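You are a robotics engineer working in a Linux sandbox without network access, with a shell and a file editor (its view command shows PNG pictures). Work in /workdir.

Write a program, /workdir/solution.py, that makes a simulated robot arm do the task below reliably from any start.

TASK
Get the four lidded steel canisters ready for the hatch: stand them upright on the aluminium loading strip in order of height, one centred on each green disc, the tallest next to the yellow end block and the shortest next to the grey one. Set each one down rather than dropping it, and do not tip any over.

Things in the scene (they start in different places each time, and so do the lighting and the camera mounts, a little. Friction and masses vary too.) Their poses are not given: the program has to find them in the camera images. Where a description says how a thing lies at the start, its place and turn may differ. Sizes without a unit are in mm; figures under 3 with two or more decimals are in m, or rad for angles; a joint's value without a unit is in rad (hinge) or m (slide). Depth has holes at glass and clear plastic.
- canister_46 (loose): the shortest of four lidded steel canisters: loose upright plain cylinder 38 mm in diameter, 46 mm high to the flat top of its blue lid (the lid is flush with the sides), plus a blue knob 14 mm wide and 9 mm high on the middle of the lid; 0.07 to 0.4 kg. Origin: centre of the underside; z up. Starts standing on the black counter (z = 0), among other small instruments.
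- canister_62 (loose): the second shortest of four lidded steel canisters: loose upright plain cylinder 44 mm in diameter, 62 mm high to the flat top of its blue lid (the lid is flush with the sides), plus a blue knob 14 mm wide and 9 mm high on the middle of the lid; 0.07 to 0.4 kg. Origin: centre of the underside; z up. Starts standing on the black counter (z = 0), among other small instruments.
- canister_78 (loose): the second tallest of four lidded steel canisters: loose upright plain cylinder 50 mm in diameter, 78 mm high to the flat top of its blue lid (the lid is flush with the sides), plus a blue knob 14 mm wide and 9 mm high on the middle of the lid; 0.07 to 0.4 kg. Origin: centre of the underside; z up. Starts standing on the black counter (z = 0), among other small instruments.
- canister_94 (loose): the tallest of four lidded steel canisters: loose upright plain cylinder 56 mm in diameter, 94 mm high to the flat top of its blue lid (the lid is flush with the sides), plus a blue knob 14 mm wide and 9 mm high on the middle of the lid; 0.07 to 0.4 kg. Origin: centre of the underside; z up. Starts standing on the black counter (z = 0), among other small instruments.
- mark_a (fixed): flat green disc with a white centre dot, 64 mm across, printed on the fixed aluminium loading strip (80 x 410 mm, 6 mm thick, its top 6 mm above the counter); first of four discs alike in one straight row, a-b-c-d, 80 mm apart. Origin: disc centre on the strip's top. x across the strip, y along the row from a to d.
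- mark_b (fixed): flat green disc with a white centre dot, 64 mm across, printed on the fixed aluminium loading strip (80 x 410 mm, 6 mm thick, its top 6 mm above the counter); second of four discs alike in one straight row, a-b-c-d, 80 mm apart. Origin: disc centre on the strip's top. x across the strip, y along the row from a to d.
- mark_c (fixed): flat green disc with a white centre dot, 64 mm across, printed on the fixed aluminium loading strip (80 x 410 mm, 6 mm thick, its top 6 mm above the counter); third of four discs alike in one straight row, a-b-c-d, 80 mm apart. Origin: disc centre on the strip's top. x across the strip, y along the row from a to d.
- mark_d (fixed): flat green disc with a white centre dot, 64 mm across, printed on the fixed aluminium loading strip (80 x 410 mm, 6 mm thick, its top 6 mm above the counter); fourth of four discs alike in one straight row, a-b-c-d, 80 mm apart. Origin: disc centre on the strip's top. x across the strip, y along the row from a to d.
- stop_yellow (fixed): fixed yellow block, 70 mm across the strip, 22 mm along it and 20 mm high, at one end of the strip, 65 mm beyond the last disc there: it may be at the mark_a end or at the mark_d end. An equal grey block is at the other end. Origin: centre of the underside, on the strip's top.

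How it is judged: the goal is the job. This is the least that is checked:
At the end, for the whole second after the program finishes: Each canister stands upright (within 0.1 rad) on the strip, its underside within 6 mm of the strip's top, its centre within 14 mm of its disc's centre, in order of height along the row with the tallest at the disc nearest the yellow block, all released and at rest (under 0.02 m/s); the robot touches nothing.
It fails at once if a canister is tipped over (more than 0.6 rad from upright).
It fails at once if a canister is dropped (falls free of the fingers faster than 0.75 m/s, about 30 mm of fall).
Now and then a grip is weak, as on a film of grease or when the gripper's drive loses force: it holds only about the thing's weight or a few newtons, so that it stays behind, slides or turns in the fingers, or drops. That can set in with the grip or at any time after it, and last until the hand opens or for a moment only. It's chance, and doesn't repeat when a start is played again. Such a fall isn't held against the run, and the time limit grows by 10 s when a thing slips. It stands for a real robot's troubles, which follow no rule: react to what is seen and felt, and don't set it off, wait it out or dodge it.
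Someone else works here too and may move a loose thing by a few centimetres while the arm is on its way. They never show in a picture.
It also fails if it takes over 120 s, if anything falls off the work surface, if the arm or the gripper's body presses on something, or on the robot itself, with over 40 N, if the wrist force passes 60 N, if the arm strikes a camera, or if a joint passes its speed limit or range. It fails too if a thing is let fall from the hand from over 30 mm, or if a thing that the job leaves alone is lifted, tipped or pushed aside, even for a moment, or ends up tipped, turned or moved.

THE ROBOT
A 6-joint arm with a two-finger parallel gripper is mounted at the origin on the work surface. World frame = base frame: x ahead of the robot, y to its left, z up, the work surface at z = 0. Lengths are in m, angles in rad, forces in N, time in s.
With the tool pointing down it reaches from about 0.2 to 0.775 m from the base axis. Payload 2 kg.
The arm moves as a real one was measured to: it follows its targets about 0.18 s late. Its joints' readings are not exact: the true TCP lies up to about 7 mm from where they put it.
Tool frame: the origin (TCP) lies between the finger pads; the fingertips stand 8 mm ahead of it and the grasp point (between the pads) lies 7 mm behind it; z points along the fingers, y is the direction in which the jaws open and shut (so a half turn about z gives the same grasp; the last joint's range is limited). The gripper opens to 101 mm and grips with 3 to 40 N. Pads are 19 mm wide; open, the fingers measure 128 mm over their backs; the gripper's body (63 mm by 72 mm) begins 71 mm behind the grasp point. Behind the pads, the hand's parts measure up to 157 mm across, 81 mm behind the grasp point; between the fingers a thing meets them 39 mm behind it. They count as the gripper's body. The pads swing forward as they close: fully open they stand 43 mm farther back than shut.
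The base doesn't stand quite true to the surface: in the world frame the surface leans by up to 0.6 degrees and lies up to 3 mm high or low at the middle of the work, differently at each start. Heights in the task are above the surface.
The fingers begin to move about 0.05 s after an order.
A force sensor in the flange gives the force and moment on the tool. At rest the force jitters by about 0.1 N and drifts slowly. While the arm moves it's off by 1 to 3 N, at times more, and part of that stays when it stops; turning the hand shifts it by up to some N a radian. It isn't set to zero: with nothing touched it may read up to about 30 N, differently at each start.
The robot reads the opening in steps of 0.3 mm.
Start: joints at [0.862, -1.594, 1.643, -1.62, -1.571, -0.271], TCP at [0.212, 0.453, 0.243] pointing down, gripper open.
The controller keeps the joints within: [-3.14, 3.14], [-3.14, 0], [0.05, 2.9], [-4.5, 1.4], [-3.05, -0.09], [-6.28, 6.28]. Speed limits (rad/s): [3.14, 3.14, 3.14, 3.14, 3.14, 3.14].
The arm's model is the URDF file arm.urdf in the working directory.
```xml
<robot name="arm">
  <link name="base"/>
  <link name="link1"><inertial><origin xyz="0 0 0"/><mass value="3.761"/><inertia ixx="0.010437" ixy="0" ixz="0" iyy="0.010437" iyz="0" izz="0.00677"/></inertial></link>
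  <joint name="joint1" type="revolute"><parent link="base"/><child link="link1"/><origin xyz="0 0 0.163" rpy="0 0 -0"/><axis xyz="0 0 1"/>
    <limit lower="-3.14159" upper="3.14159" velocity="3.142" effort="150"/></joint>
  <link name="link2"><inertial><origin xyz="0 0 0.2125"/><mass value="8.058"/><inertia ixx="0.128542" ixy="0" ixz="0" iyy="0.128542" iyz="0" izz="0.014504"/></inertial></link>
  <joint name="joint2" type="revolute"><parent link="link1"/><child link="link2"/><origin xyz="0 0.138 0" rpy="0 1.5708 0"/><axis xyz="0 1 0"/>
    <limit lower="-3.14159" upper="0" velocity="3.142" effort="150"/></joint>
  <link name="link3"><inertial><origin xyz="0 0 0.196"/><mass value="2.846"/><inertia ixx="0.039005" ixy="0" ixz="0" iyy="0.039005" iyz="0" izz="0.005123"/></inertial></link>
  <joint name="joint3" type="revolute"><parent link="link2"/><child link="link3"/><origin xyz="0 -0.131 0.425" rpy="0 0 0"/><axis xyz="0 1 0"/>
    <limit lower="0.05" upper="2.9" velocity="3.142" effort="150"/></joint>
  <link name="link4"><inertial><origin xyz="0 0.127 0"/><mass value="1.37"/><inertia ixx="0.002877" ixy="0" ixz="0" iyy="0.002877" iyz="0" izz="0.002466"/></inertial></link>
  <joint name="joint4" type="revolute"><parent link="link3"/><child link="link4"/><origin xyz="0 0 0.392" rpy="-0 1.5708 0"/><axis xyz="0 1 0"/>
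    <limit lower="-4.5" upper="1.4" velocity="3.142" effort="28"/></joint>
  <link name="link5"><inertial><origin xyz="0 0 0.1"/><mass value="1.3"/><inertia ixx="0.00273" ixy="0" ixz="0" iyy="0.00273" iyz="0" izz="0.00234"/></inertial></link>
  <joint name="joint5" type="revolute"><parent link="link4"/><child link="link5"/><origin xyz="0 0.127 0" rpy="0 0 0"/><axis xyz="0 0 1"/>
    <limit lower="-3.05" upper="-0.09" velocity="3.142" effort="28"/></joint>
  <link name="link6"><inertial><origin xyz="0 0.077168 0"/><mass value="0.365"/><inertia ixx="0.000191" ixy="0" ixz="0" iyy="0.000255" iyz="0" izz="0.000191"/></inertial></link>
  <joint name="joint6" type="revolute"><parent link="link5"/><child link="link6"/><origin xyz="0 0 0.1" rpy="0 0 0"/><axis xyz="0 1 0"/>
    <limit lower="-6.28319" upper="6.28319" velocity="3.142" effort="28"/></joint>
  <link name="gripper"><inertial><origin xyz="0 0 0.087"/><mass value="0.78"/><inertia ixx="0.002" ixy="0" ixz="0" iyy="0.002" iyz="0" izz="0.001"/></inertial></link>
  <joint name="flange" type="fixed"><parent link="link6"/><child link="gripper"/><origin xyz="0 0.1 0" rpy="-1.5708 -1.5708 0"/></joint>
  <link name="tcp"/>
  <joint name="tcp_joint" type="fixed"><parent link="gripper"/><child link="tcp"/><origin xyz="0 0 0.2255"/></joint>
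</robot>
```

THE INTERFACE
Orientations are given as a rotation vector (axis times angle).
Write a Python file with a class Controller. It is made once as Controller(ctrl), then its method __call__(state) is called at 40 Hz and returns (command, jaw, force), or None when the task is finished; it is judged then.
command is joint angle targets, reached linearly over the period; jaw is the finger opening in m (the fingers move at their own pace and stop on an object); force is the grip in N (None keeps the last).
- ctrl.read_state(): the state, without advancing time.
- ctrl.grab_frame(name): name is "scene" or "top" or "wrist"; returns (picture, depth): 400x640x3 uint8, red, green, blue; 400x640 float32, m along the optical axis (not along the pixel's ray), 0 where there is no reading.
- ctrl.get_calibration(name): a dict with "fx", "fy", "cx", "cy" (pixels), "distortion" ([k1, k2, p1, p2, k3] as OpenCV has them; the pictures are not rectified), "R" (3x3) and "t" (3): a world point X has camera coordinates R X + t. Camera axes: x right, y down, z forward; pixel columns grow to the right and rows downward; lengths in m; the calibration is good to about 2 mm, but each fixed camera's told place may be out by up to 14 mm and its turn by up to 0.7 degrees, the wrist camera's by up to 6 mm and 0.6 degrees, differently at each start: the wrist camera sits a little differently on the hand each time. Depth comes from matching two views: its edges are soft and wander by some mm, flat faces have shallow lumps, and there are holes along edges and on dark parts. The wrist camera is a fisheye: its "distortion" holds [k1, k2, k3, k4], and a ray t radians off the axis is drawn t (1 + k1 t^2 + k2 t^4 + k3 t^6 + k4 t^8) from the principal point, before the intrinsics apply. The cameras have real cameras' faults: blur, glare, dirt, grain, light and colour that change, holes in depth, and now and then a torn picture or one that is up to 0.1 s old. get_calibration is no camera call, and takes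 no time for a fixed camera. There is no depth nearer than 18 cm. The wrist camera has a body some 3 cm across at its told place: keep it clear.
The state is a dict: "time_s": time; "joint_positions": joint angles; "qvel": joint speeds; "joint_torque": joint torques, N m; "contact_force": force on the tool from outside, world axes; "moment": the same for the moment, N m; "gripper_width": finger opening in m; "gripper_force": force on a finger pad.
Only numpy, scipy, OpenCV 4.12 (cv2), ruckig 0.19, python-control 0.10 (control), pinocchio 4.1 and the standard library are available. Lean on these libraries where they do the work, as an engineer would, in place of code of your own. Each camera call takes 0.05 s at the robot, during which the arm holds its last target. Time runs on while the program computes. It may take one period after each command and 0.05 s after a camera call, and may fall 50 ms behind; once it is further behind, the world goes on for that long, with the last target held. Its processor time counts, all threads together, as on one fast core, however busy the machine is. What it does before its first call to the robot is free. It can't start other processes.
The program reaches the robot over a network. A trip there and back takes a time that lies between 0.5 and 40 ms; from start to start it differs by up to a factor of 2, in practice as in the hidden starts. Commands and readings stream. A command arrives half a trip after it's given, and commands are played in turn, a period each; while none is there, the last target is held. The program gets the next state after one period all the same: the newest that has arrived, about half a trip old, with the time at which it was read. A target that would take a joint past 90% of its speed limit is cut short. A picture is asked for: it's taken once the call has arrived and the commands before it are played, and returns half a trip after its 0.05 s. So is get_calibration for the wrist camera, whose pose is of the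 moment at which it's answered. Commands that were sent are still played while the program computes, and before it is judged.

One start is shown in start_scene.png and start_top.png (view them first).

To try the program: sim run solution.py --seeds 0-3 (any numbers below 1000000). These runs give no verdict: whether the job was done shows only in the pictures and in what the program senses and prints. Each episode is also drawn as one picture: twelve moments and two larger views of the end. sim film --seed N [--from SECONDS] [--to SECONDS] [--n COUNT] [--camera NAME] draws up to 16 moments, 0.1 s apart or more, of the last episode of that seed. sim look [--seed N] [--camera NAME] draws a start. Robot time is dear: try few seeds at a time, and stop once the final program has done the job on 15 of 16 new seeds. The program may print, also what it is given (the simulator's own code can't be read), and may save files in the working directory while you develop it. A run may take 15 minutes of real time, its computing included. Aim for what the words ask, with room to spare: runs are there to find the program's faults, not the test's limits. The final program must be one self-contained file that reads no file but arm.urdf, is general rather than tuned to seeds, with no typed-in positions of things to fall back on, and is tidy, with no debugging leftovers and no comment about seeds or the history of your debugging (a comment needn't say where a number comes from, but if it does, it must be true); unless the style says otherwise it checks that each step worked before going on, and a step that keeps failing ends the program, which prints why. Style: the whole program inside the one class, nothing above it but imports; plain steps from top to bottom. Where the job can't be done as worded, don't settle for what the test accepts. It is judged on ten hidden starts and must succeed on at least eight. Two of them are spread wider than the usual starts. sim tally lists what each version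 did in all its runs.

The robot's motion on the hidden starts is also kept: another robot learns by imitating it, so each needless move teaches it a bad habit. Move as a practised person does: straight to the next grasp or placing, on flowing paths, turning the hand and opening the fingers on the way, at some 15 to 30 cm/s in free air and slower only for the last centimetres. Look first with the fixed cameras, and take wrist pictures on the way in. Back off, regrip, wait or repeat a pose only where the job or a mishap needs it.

View /workdir/start_scene.png

View /workdir/start_top.png

```bash
cd /workdir; ls -la; sim --help; sim run --help; sim film --help; sim look --help; nproc; python3 -V; cat arm.urdf | head -50
```

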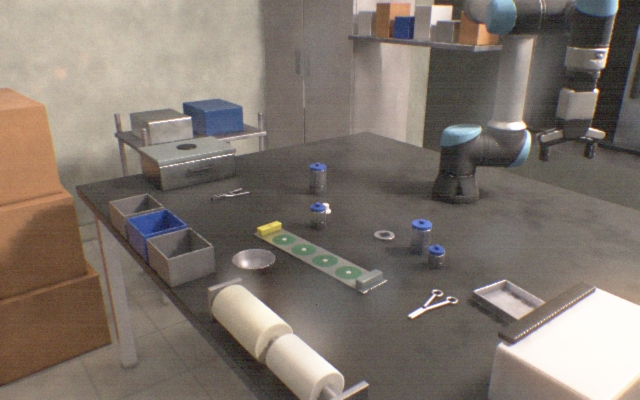

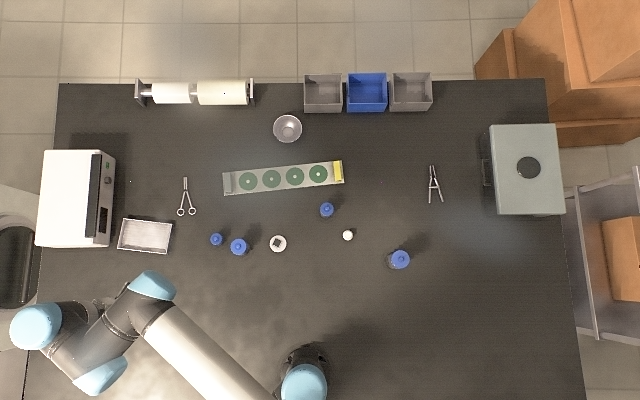

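```text
total 756
drwxr-xr-x  3 agent agent   4096 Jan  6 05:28 .
drwxr-xr-x 23 root  root    4096 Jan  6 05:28 ..
-rw-r--r--  1 agent agent   2854 Jan  1  1970 arm.urdf
drwxr-xr-x  2 agent agent   4096 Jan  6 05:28 pics
-rw-r--r--  1 agent agent 403259 Jan  1  1970 start_scene.png
-rw-r--r--  1 agent agent 348274 Jan  1  1970 start_top.png
usage: sim [-h] {run,look,film,tally} ...

positional arguments:
  {run,look,film,tally}

options:
  -h, --help            show this help message and exit
usage: sim run [-h] [--seeds SEEDS] [--film] program

positional arguments:
  program

options:
  -h, --help     show this help message and exit
  --seeds SEEDS
  --film
usage: sim film [-h] [--seed SEED] [--from START] [--to STOP] [--n N]
                [--camera CAMERA]

options:
  -h, --help       show this help message and exit
  --seed SEED
  --from START
  --to STOP
  --n N
  --camera CAMERA
usage: sim look [-h] [--seed SEED] [--camera CAMERA]

options:
  -h, --help       show this help message and exit
  --seed SEED
  --camera CAMERA
4
Python 3.13.15
<robot name="arm">
  <link name="base"/>
  <link name="link1"><inertial><origin xyz="0 0 0"/><mass value="3.761"/><inertia ixx="0.010437" ixy="0" ixz="0" iyy="0.010437" iyz="0" izz="0.00677"/></inertial></link>
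  <joint name="joint1" type="revolute"><parent link="base"/><child link="link1"/><origin xyz="0 0 0.163" rpy="0 0 -0"/><axis xyz="0 0 1"/>
    <limit lower="-3.14159" upper="3.14159" velocity="3.142" effort="150"/></joint>
  <link name="link2"><inertial><origin xyz="0 0 0.2125"/><mass value="8.058"/><inertia ixx="0.128542" ixy="0" ixz="0" iyy="0.128542" iyz="0" izz="0.014504"/></inertial></link>
  <joint name="joint2" type="revolute"><parent link="link1"/><child link="link2"/><origin xyz="0 0.138 0" rpy="0 1.5708 0"/><axis xyz="0 1 0"/>
    <limit lower="-3.14159" upper="0" velocity="3.142" effort="150"/></joint>
  <link name="link3"><inertial><origin xyz="0 0 0.196"/><mass value="2.846"/><inertia ixx="0.039005" ixy="0" ixz="0" iyy="0.039005" iyz="0" izz="0.005123"/></inertial></link>
  <joint name="joint3" type="revolute"><parent link="link2"/><child link="link3"/><origin xyz="0 -0.131 0.425" rpy="0 0 0"/><axis xyz="0 1 0"/>
    <limit lower="0.05" upper="2.9" velocity="3.142" effort="150"/></joint>
  <link name="link4"><inertial><origin xyz="0 0.127 0"/><mass value="1.37"/><inertia ixx="0.002877" ixy="0" ixz="0" iyy="0.002877" iyz="0" izz="0.002466"/></inertial></link>
  <joint name="joint4" type="revolute"><parent link="link3"/><child link="link4"/><origin xyz="0 0 0.392" rpy="-0 1.5708 0"/><axis xyz="0 1 0"/>
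    <limit lower="-4.5" upper="1.4" velocity="3.142" effort="28"/></joint>
  <link name="link5"><inertial><origin xyz="0 0 0.1"/><mass value="1.3"/><inertia ixx="0.00273" ixy="0" ixz="0" iyy="0.00273" iyz="0" izz="0.00234"/></inertial></link>
  <joint name="joint5" type="revolute"><parent link="link4"/><child link="link5"/><origin xyz="0 0.127 0" rpy="0 0 0"/><axis xyz="0 0 1"/>
    <limit lower="-3.05" upper="-0.09" velocity="3.142" effort="28"/></joint>
  <link name="link6"><inertial><origin xyz="0 0.077168 0"/><mass value="0.365"/><inertia ixx="0.000191" ixy="0" ixz="0" iyy="0.000255" iyz="0" izz="0.000191"/></inertial></link>
  <joint name="joint6" type="revolute"><parent link="link5"/><child link="link6"/><origin xyz="0 0 0.1" rpy="0 0 0"/><axis xyz="0 1 0"/>
    <limit lower="-6.28319" upper="6.28319" velocity="3.142" effort="28"/></joint>
  <link name="gripper"><inertial><origin xyz="0 0 0.087"/><mass value="0.78"/><inertia ixx="0.002" ixy="0" ixz="0" iyy="0.002" iyz="0" izz="0.001"/></inertial></link>
  <joint name="flange" type="fixed"><parent link="link6"/><child link="gripper"/><origin xyz="0 0.1 0" rpy="-1.5708 -1.5708 0"/></joint>
  <link name="tcp"/>
  <joint name="tcp_joint" type="fixed"><parent link="gripper"/><child link="tcp"/><origin xyz="0 0 0.2255"/></joint>
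</robot>
```

```bash
cd /workdir; mkdir -p dev; cat > dev/cap.py <<'E'
import numpy as np, pickle, time, os
class Controller:
    def __init__(s, ctrl):
        s.c=ctrl
    def __call__(s, st):
        d={'state':st}
        for n in ['top','scene','wrist']:
            d[n]=[s.c.grab_frame(n) for _ in range(3)]
            d[n+'_cal']=s.c.get_calibration(n)
        print(st, s.c.read_state()['time_s'])
        for n in ['top','scene','wrist']: print(n,d[n+'_cal'])
        i=0
        while os.path.exists(f'/workdir/dev/cap{i}.pkl'): i+=1
        pickle.dump(d,open(f'/workdir/dev/cap{i}.pkl','wb'))
        return None
E
sim run dev/cap.py --seeds 0-0; ls dev pics; sim look --seed 1 --camera wrist; sim tally
```

```text
seed 0: ran (1.99 s)
  peaks (forces smoothed over 0.04 s; joint_speed as a share of its limit): {'wrist_N': 0.02, 'joint_speed': 0.0}
  printed:
    {'time_s': 0.0, 'joint_positions': array([ 0.861696, -1.5939  ,  1.6434  , -1.6203  , -1.5708  , -0.271308]), 'qvel': array([ 1.94194675e-03, -1.02467998e-03, -3.75666559e-03, -1.42899490e-03,
           -3.53542214e-03,  6.86264922e-05]), 'joint_torque': array([-1.59303966e-02, -2.18819719e+01, -2.24766527e+01, -2.37883525e+00,
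           -1.21371368e-02,  2.12470571e-03]), 'contact_force': array([  5.27639068,   9.85875988, -16.49540372]), 'moment': array([ 0.23682865, -0.30353515, -0.10443691]), 'gripper_force': 0.0, 'gripper_width': 0.100792} 0.6833
    top {'fx': 404.4, 'fy': 404.4, 'cx': 310.3, 'cy': 203.7, 'distortion': array([0.0579, 0.    , 0.    , 0.    , 0.    ]), 'R': array([[ 0.00523064, -0.99997216, -0.00532158],
           [-0.98538168, -0.00424798, -0.17030824],
           [ 0.1702809 ,  0.0061346 , -0.98537647]]), 't': array([-0.02883971,  0.52858672,  1.26938477])}
    scene {'fx': 507.33333333333337, 'fy': 507.33333333333337, 'cx': 325.72222222222223, 'cy': 213.27777777777777, 'distortion': array([-0.0193,  0.    ,  0.    ,  0.    ,  0.    ]), 'R': array([[-0.77417559,  0.63273163,  0.01740231],
           [ 0.25513558,  0.33709462, -0.90624116],
           [-0.57927368, -0.69714984, -0.42240278]]), 't': array([ 0.41443501, -0.09031501,  1.68669825])}
    wrist {'fx': 265.145, 'fy': 265.475, 'cx': 315.96, 'cy': 198.75, 'distortion': array([-1.84e-02, -1.22e-03, -1.33e-03,  4.00e-05]), 'R': array([[ 0.90567173, -0.42397856,  0.00094493],
           [-0.38764191, -0.82714521,  0.40689623],
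           [-0.17173368, -0.36888071, -0.9134739 ]]), 't': array([0.01931299, 0.37517992, 0.61430984])}
1 run
dev:
cap.py
cap0.pkl

pics:
picture: /workdir/pics/look_1.png
version 1, dev/cap.py: 1 runs, on seeds 0; peak wrist force 0 N, highest fall 0 mm, largest shift of a thing to be left alone 0 mm
The program as it stands hasn't run.
```

```bash
cd /workdir; for s in 1 2 3 4 5 6 7 8; do sim look --seed $s --camera top; done; python3 -c "
import cv2,numpy as np
ims=[cv2.imread(f'pics/look_{s}.png') for s in range(1,9)]
print(ims[0].shape)
cv2.imwrite('dev/m.png',np.vstack([np.hstack(ims[i:i+2]) for i in range(0,8,2)]))
import pickle
d=pickle.load(open('dev/cap0.pkl','rb'))
rows=[]
for n in ['top','scene','wrist']:
    im,z=d[n][0]
    zz=cv2.applyColorMap(np.clip((z-(1.1 if n=='top' else 0.2 if n=='wrist' else .8))/(.4 if n=='top' else .6 if n=='wrist' else 1.2)*255,0,255).astype('uint8'),cv2.COLORMAP_JET); zz[z==0]=0
    rows.append(np.hstack([im[...,::-1],zz]))
cv2.imwrite('dev/d.png',np.vstack(rows))
"
```

View /workdir/dev/m.png

View /workdir/dev/d.png

```text
picture: /workdir/pics/look_2.png
picture: /workdir/pics/look_3.png
picture: /workdir/pics/look_4.png
picture: /workdir/pics/look_5.png
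picture: /workdir/pics/look_6.png
picture: /workdir/pics/look_7.png
picture: /workdir/pics/look_8.png
picture: /workdir/pics/look_9.png
(400, 640, 3)
```

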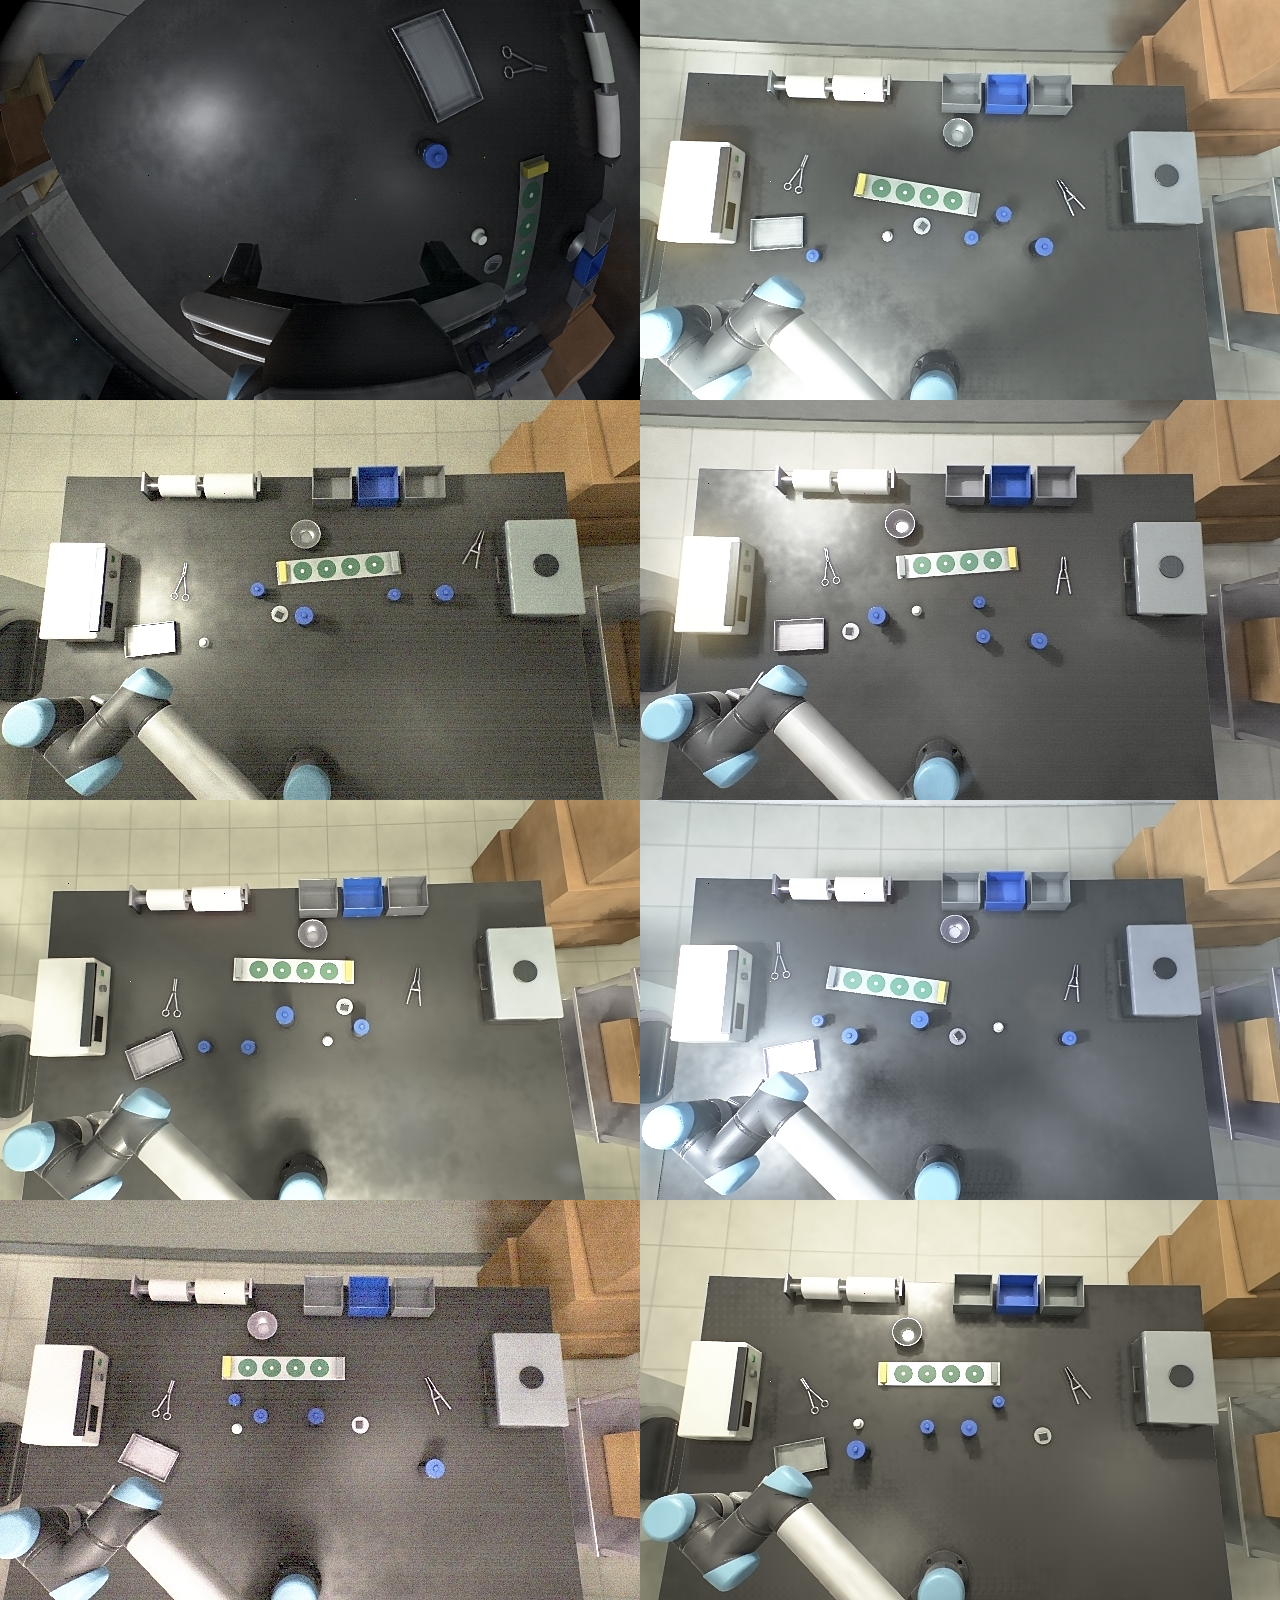

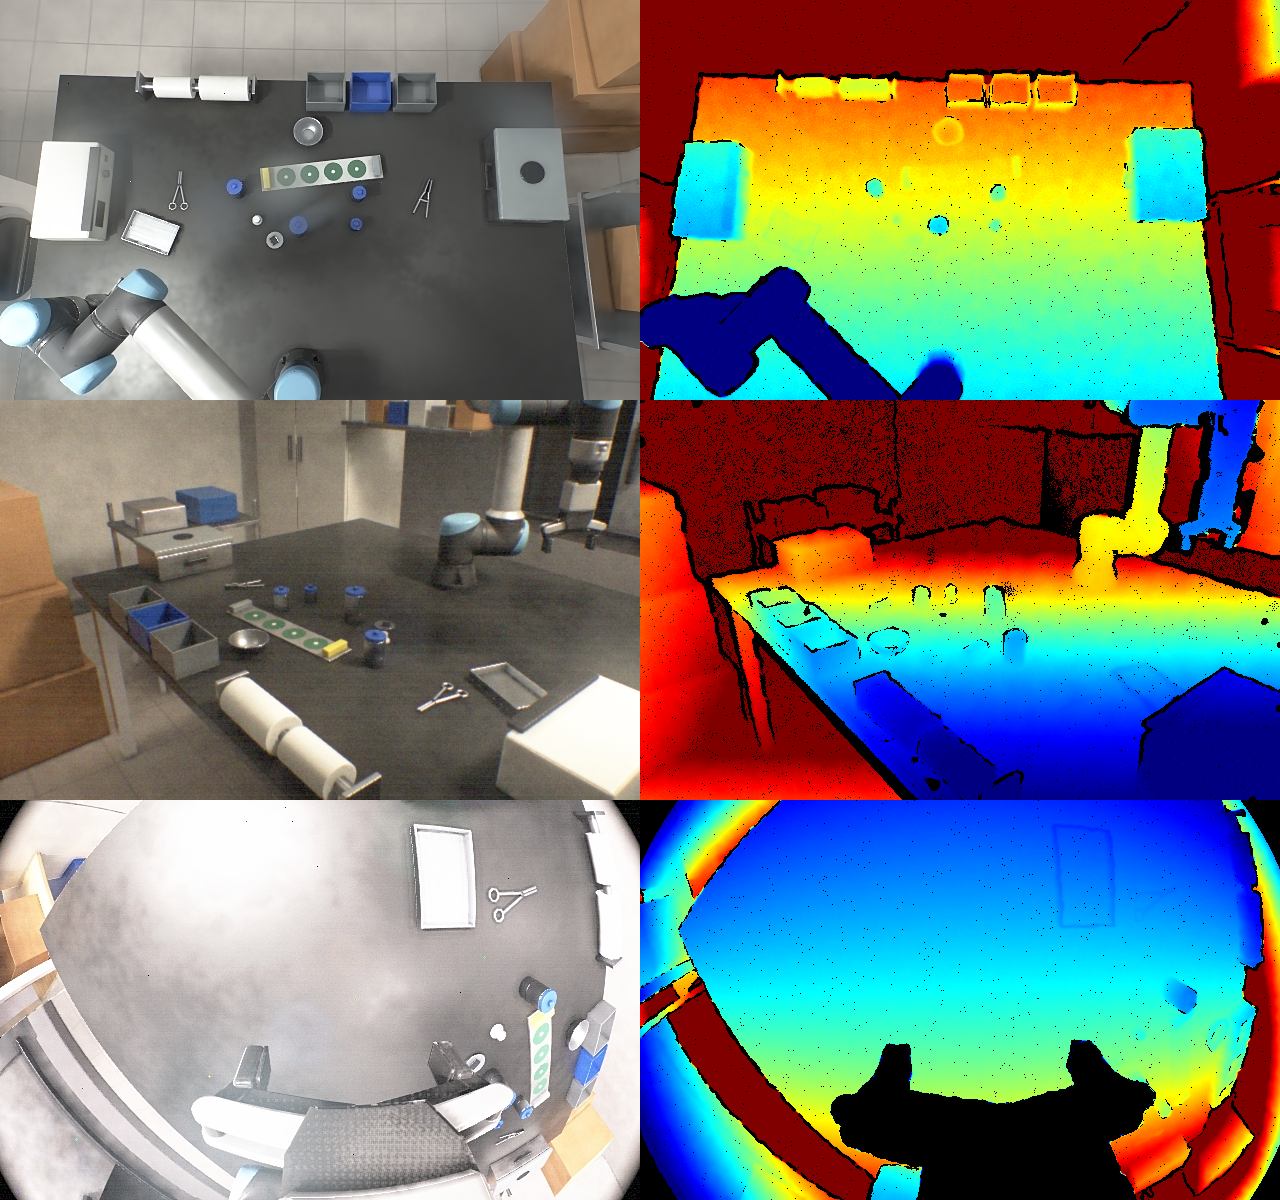

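```bash
cd /workdir; cat > dev/a.py <<'E'
import pickle,numpy as np,cv2,pinocchio as pin
np.set_printoptions(precision=4,suppress=True)
d=pickle.load(open('dev/cap0.pkl','rb'))
m=pin.buildModelFromUrdf('arm.urdf');D=m.createData();f=m.getFrameId('tcp')
pin.framesForwardKinematics(m,D,d['state']['joint_positions']);T=D.oMf[f].homogeneous
print(T)
c=d['wrist_cal'];C=np.eye(4);C[:3,:3]=c['R'];C[:3,3]=c['t'];print(np.linalg.inv(T)@np.linalg.inv(C))
for n in ['top','scene']:
    c=d[n+'_cal'];print(-c['R'].T@c['t'])
c=d['top_cal'];K=np.array([[c['fx'],0,c['cx']],[0,c['fy'],c['cy']],[0,0,1]])
u,v=np.meshgrid(np.arange(640.),np.arange(400.))
r=cv2.undistortPoints(np.dstack([u,v]).reshape(-1,1,2),K,c['distortion']).reshape(400,640,2);r=np.dstack([r,np.ones((400,640))])
rows=[]
for im,z in d['top']:
    P=(r*z[...,None]-c['t'])@c['R']
    ok=(z>0)&(abs(P[...,2])<.03)&(P[...,0]>.2)&(P[...,0]<.8)&(abs(P[...,1])<.5)
    for i in range(3):
        A=np.c_[P[ok][:,:2],np.ones(ok.sum())];p=np.linalg.lstsq(A,P[ok][:,2],rcond=None)[0]
        h=P[...,2]-P[...,:2]@p[:2]-p[2];ok&=abs(h)<.006
    print(p,h[ok].std())
    hh=cv2.applyColorMap(np.clip((h+.01)/.11*255,0,255).astype('uint8'),cv2.COLORMAP_TURBO);hh[z==0]=0
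    rows.append(cv2.resize(np.hstack([im[130:270,200:400,::-1],hh[130:270,200:400]]),None,fx=3,fy=3,interpolation=cv2.INTER_NEAREST))
cv2.imwrite('dev/d.png',np.vstack(rows))
rows=[]
for im,z in d['wrist']:
    e=im[...,::-1].copy();m_=(z==0).astype('uint8');e[(m_-cv2.erode(m_,np.ones((3,3))))>0]=(0,0,255)
    rows.append(cv2.resize(e[220:340,180:530],None,fx=4,fy=4,interpolation=cv2.INTER_NEAREST))
    print(z[z>0].min())
cv2.imwrite('dev/e.png',np.vstack(rows))
E
python3 dev/a.py
```

View /workdir/dev/d.png

View /workdir/dev/e.png

```text
[[ 0.4239  0.9057  0.      0.212 ]
 [ 0.9057 -0.4239 -0.      0.4528]
 [-0.      0.     -1.      0.243 ]
 [ 0.      0.      0.      1.    ]]
[[-0.     -0.9135 -0.4069  0.0927]
 [ 1.     -0.0004  0.0008 -0.0197]
 [-0.0009 -0.4069  0.9135 -0.1655]
 [ 0.      0.      0.      1.    ]]
[ 0.3049 -0.0344  1.3407]
[1.3209 0.9441 0.6234]
[-0.0043  0.0055  0.0166] 0.0027834497330931998
[-0.0044  0.0061  0.0167] 0.0028108269453148518
[-0.0039  0.0055  0.0165] 0.002797043869600573
0.1801059
0.18002367
0.18012474
```

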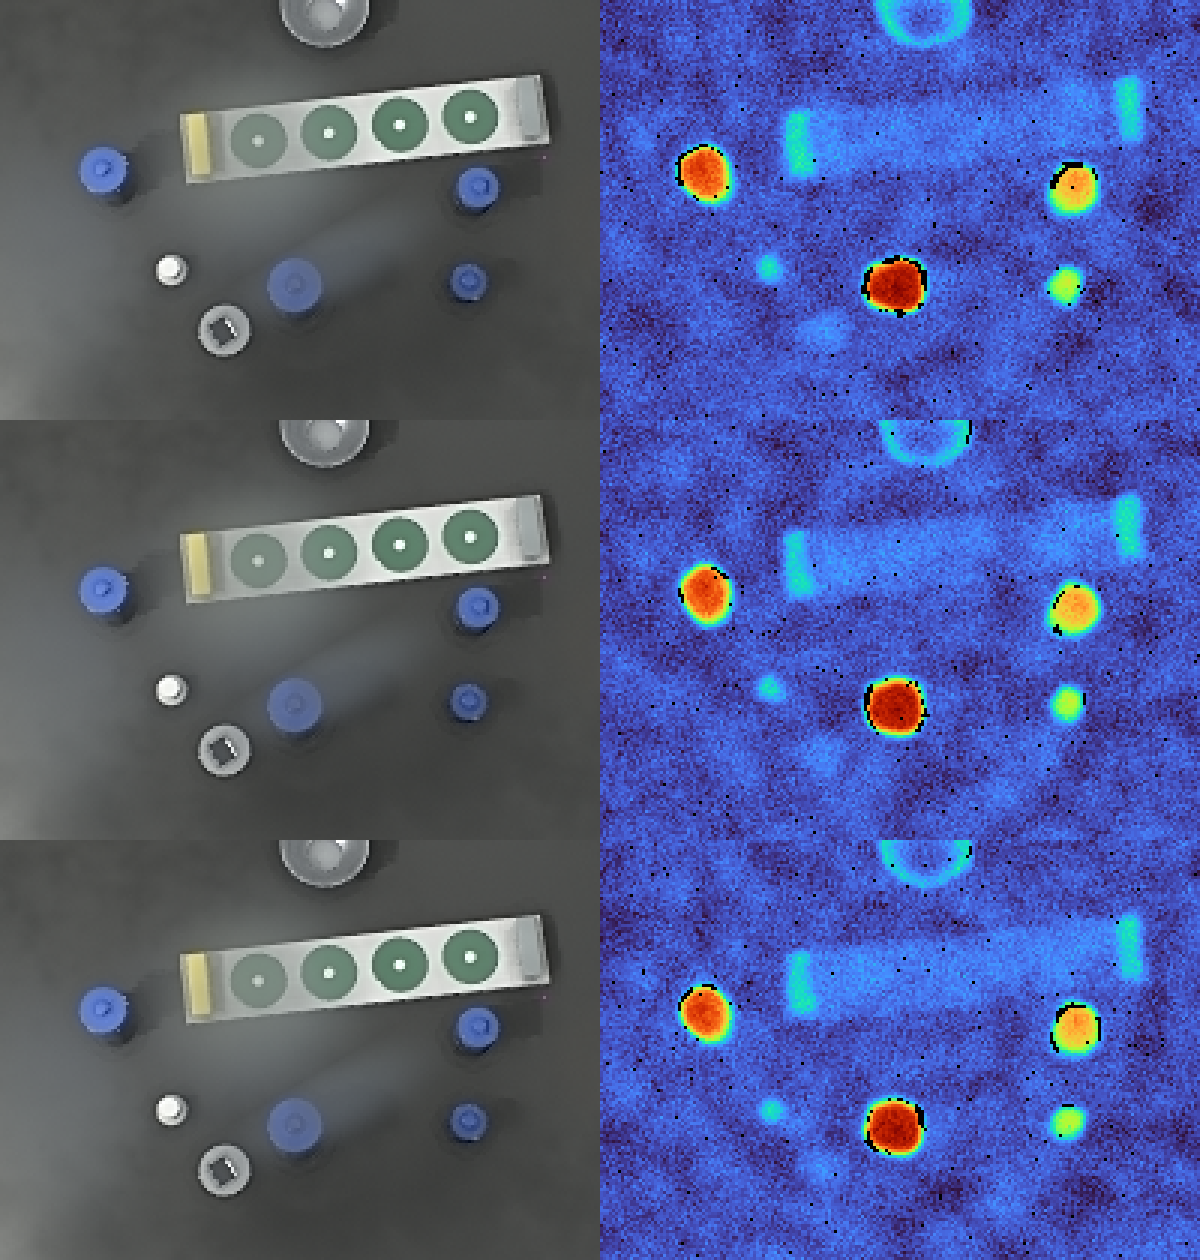

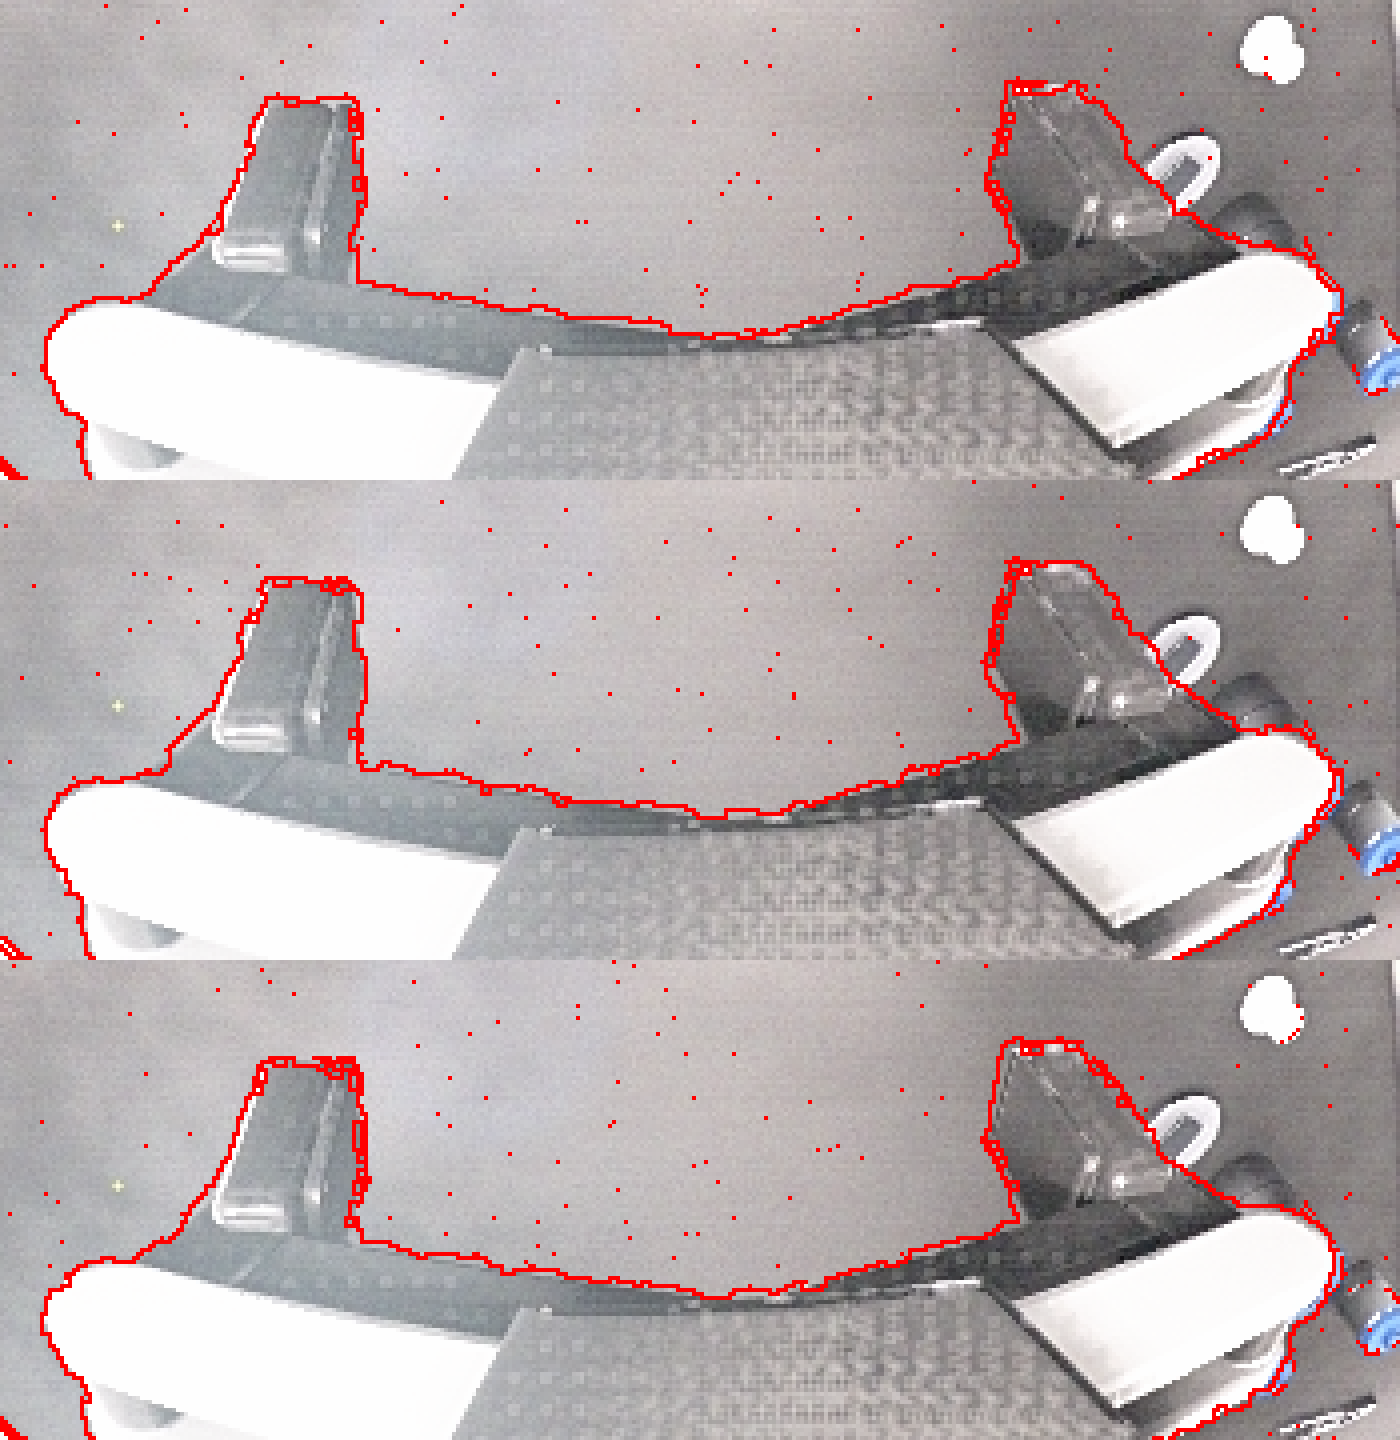

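```bash
cd /workdir; cat > dev/ex.py <<'E'
import numpy as np, pickle, os, cv2, pinocchio as pin
class Controller:
    def __init__(s, ctrl):
        s.c=ctrl; s.m=pin.buildModelFromUrdf('arm.urdf');s.D=s.m.createData();s.f=s.m.getFrameId('tcp')
        s.log=[];s.fr=[];s.g=s.run();s.jaw=.101
    def __call__(s, st):
        s.st=st
        o=next(s.g,None)
        if o is None:
            i=0
            while os.path.exists(f'/workdir/dev/ex{i}.pkl'): i+=1
            pickle.dump(dict(log=s.log,fr=s.fr,cal={n:s.cal[n] for n in s.cal}),open(f'/workdir/dev/ex{i}.pkl','wb'))
        else: s.log.append((st,o,s.p.copy()))
        return o
    def pic(s,n,tag):
        a=s.c.read_state();f=s.c.grab_frame(n);b=s.c.read_state();s.fr.append((n,tag,f,a,b,len(s.log)));return f
    def cmd(s):
        c,n=np.cos(s.p[3]),np.sin(s.p[3]);R=np.array([[c,n,0],[n,-c,0],[0,0,-1]])
        for i in range(3):
            J=pin.computeFrameJacobian(s.m,s.D,s.q,s.f,pin.LOCAL_WORLD_ALIGNED);pin.framesForwardKinematics(s.m,s.D,s.q);T=s.D.oMf[s.f]
            s.q=s.q+np.linalg.solve(J,np.r_[s.p[:3]-T.translation,pin.log3(R@T.rotation.T)])
        return s.q.copy(),s.jaw,20.
    def go(s,p,T,pics=(),tag=''):
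        p0=s.p.copy();N=int(T*40)
        for i in range(1,N+1):
            u=i/N;s.p=p0+(np.array(p)-p0)*u**3*(10-15*u+6*u*u);yield s.cmd()
            if i in pics: s.pic('wrist',tag)
    def run(s):
        s.cal={n:s.c.get_calibration(n) for n in ['top','scene','wrist']}
        s.q=s.st['joint_positions'].copy();pin.framesForwardKinematics(s.m,s.D,s.q);T=s.D.oMf[s.f]
        s.p=np.r_[T.translation,np.arctan2(T.rotation[1,0],T.rotation[0,0])]
        for i in range(3): im,z=s.pic('top','start');s.pic('wrist','start')
        s.pic('scene','start')
        c=s.cal['top'];K=np.array([[c['fx'],0,c['cx']],[0,c['fy'],c['cy']],[0,0,1]])
        f=cv2.blur(im.astype('f4'),(3,3));n,l,stt,cen=cv2.connectedComponentsWithStats((f[...,2]-f[...,0]>45).astype('u1'))
        L=[]
        for i in range(1,n):
            if 50<stt[i,4]<350:
                r=np.r_[cv2.undistortPoints(cen[i].reshape(1,1,2),K,c['distortion']).ravel(),1];X=(r*np.median(z[l==i])-c['t'])@c['R']
                if .3<X[0]<.65 and X[2]<.13: L.append(X)
        print(L);L.sort(key=lambda X:-X[1]);X=L[0]
        yield from s.go([X[0],X[1],.17,1.57],2,(50,60,70),'move')
        yield from s.go(s.p,.6);s.pic('wrist','hover');s.pic('wrist','hover')
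        for w in [.085,.07,.055,.04,.02,0,.101]:
            s.jaw=w;yield from s.go(s.p,.5 if w<.1 else 1.2);s.pic('wrist','jaw');s.pic('scene','jaw')
        X=L[2]
        yield from s.go([X[0],X[1],.17,1.57],2.5,(30,40,50,60,70),'move')
        yield from s.go(s.p,.6);s.pic('wrist','hover')
        yield from s.go([X[0],X[1],.11,1.57],.7);yield from s.go(s.p,.6);s.pic('wrist','low')
        yield from s.go([X[0],X[1],.15,1.57],.6)
        yield from s.go([.62,0,.15,1.57],1.5);yield from s.go(s.p,.6);s.pic('wrist','strip');s.pic('top','end')
E
sim run dev/ex.py --seeds 5-6
```

```text
seed 5: ran (18.01 s, 0.06 s of it while the program computed)
  peaks (forces smoothed over 0.04 s; joint_speed as a share of its limit): {'wrist_N': 1.31, 'joint_speed': 0.24}
  printed:
    [array([0.46505579, 0.06167991, 0.08691588]), array([0.47144274, 0.39236497, 0.03847199]), array([0.41762368, 0.2793334 , 0.07560556]), array([ 0.40345432, -0.41007997,  0.05321245])]
seed 6: ran (17.82 s, 0.12 s of it while the program computed)
  peaks (forces smoothed over 0.04 s; joint_speed as a share of its limit): {'wrist_N': 1.83, 'joint_speed': 0.35}
  printed:
    [array([0.5457973 , 0.20548378, 0.05344665]), array([0.49434911, 0.11910799, 0.06500421]), array([ 0.49452131, -0.05371578,  0.08573776]), array([ 0.342986  , -0.40788599,  0.10619478])]
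seed 5 drawn, picture: /workdir/pics/film_3_5.png
seed 6 drawn, picture: /workdir/pics/film_3_6.png
2 run
```

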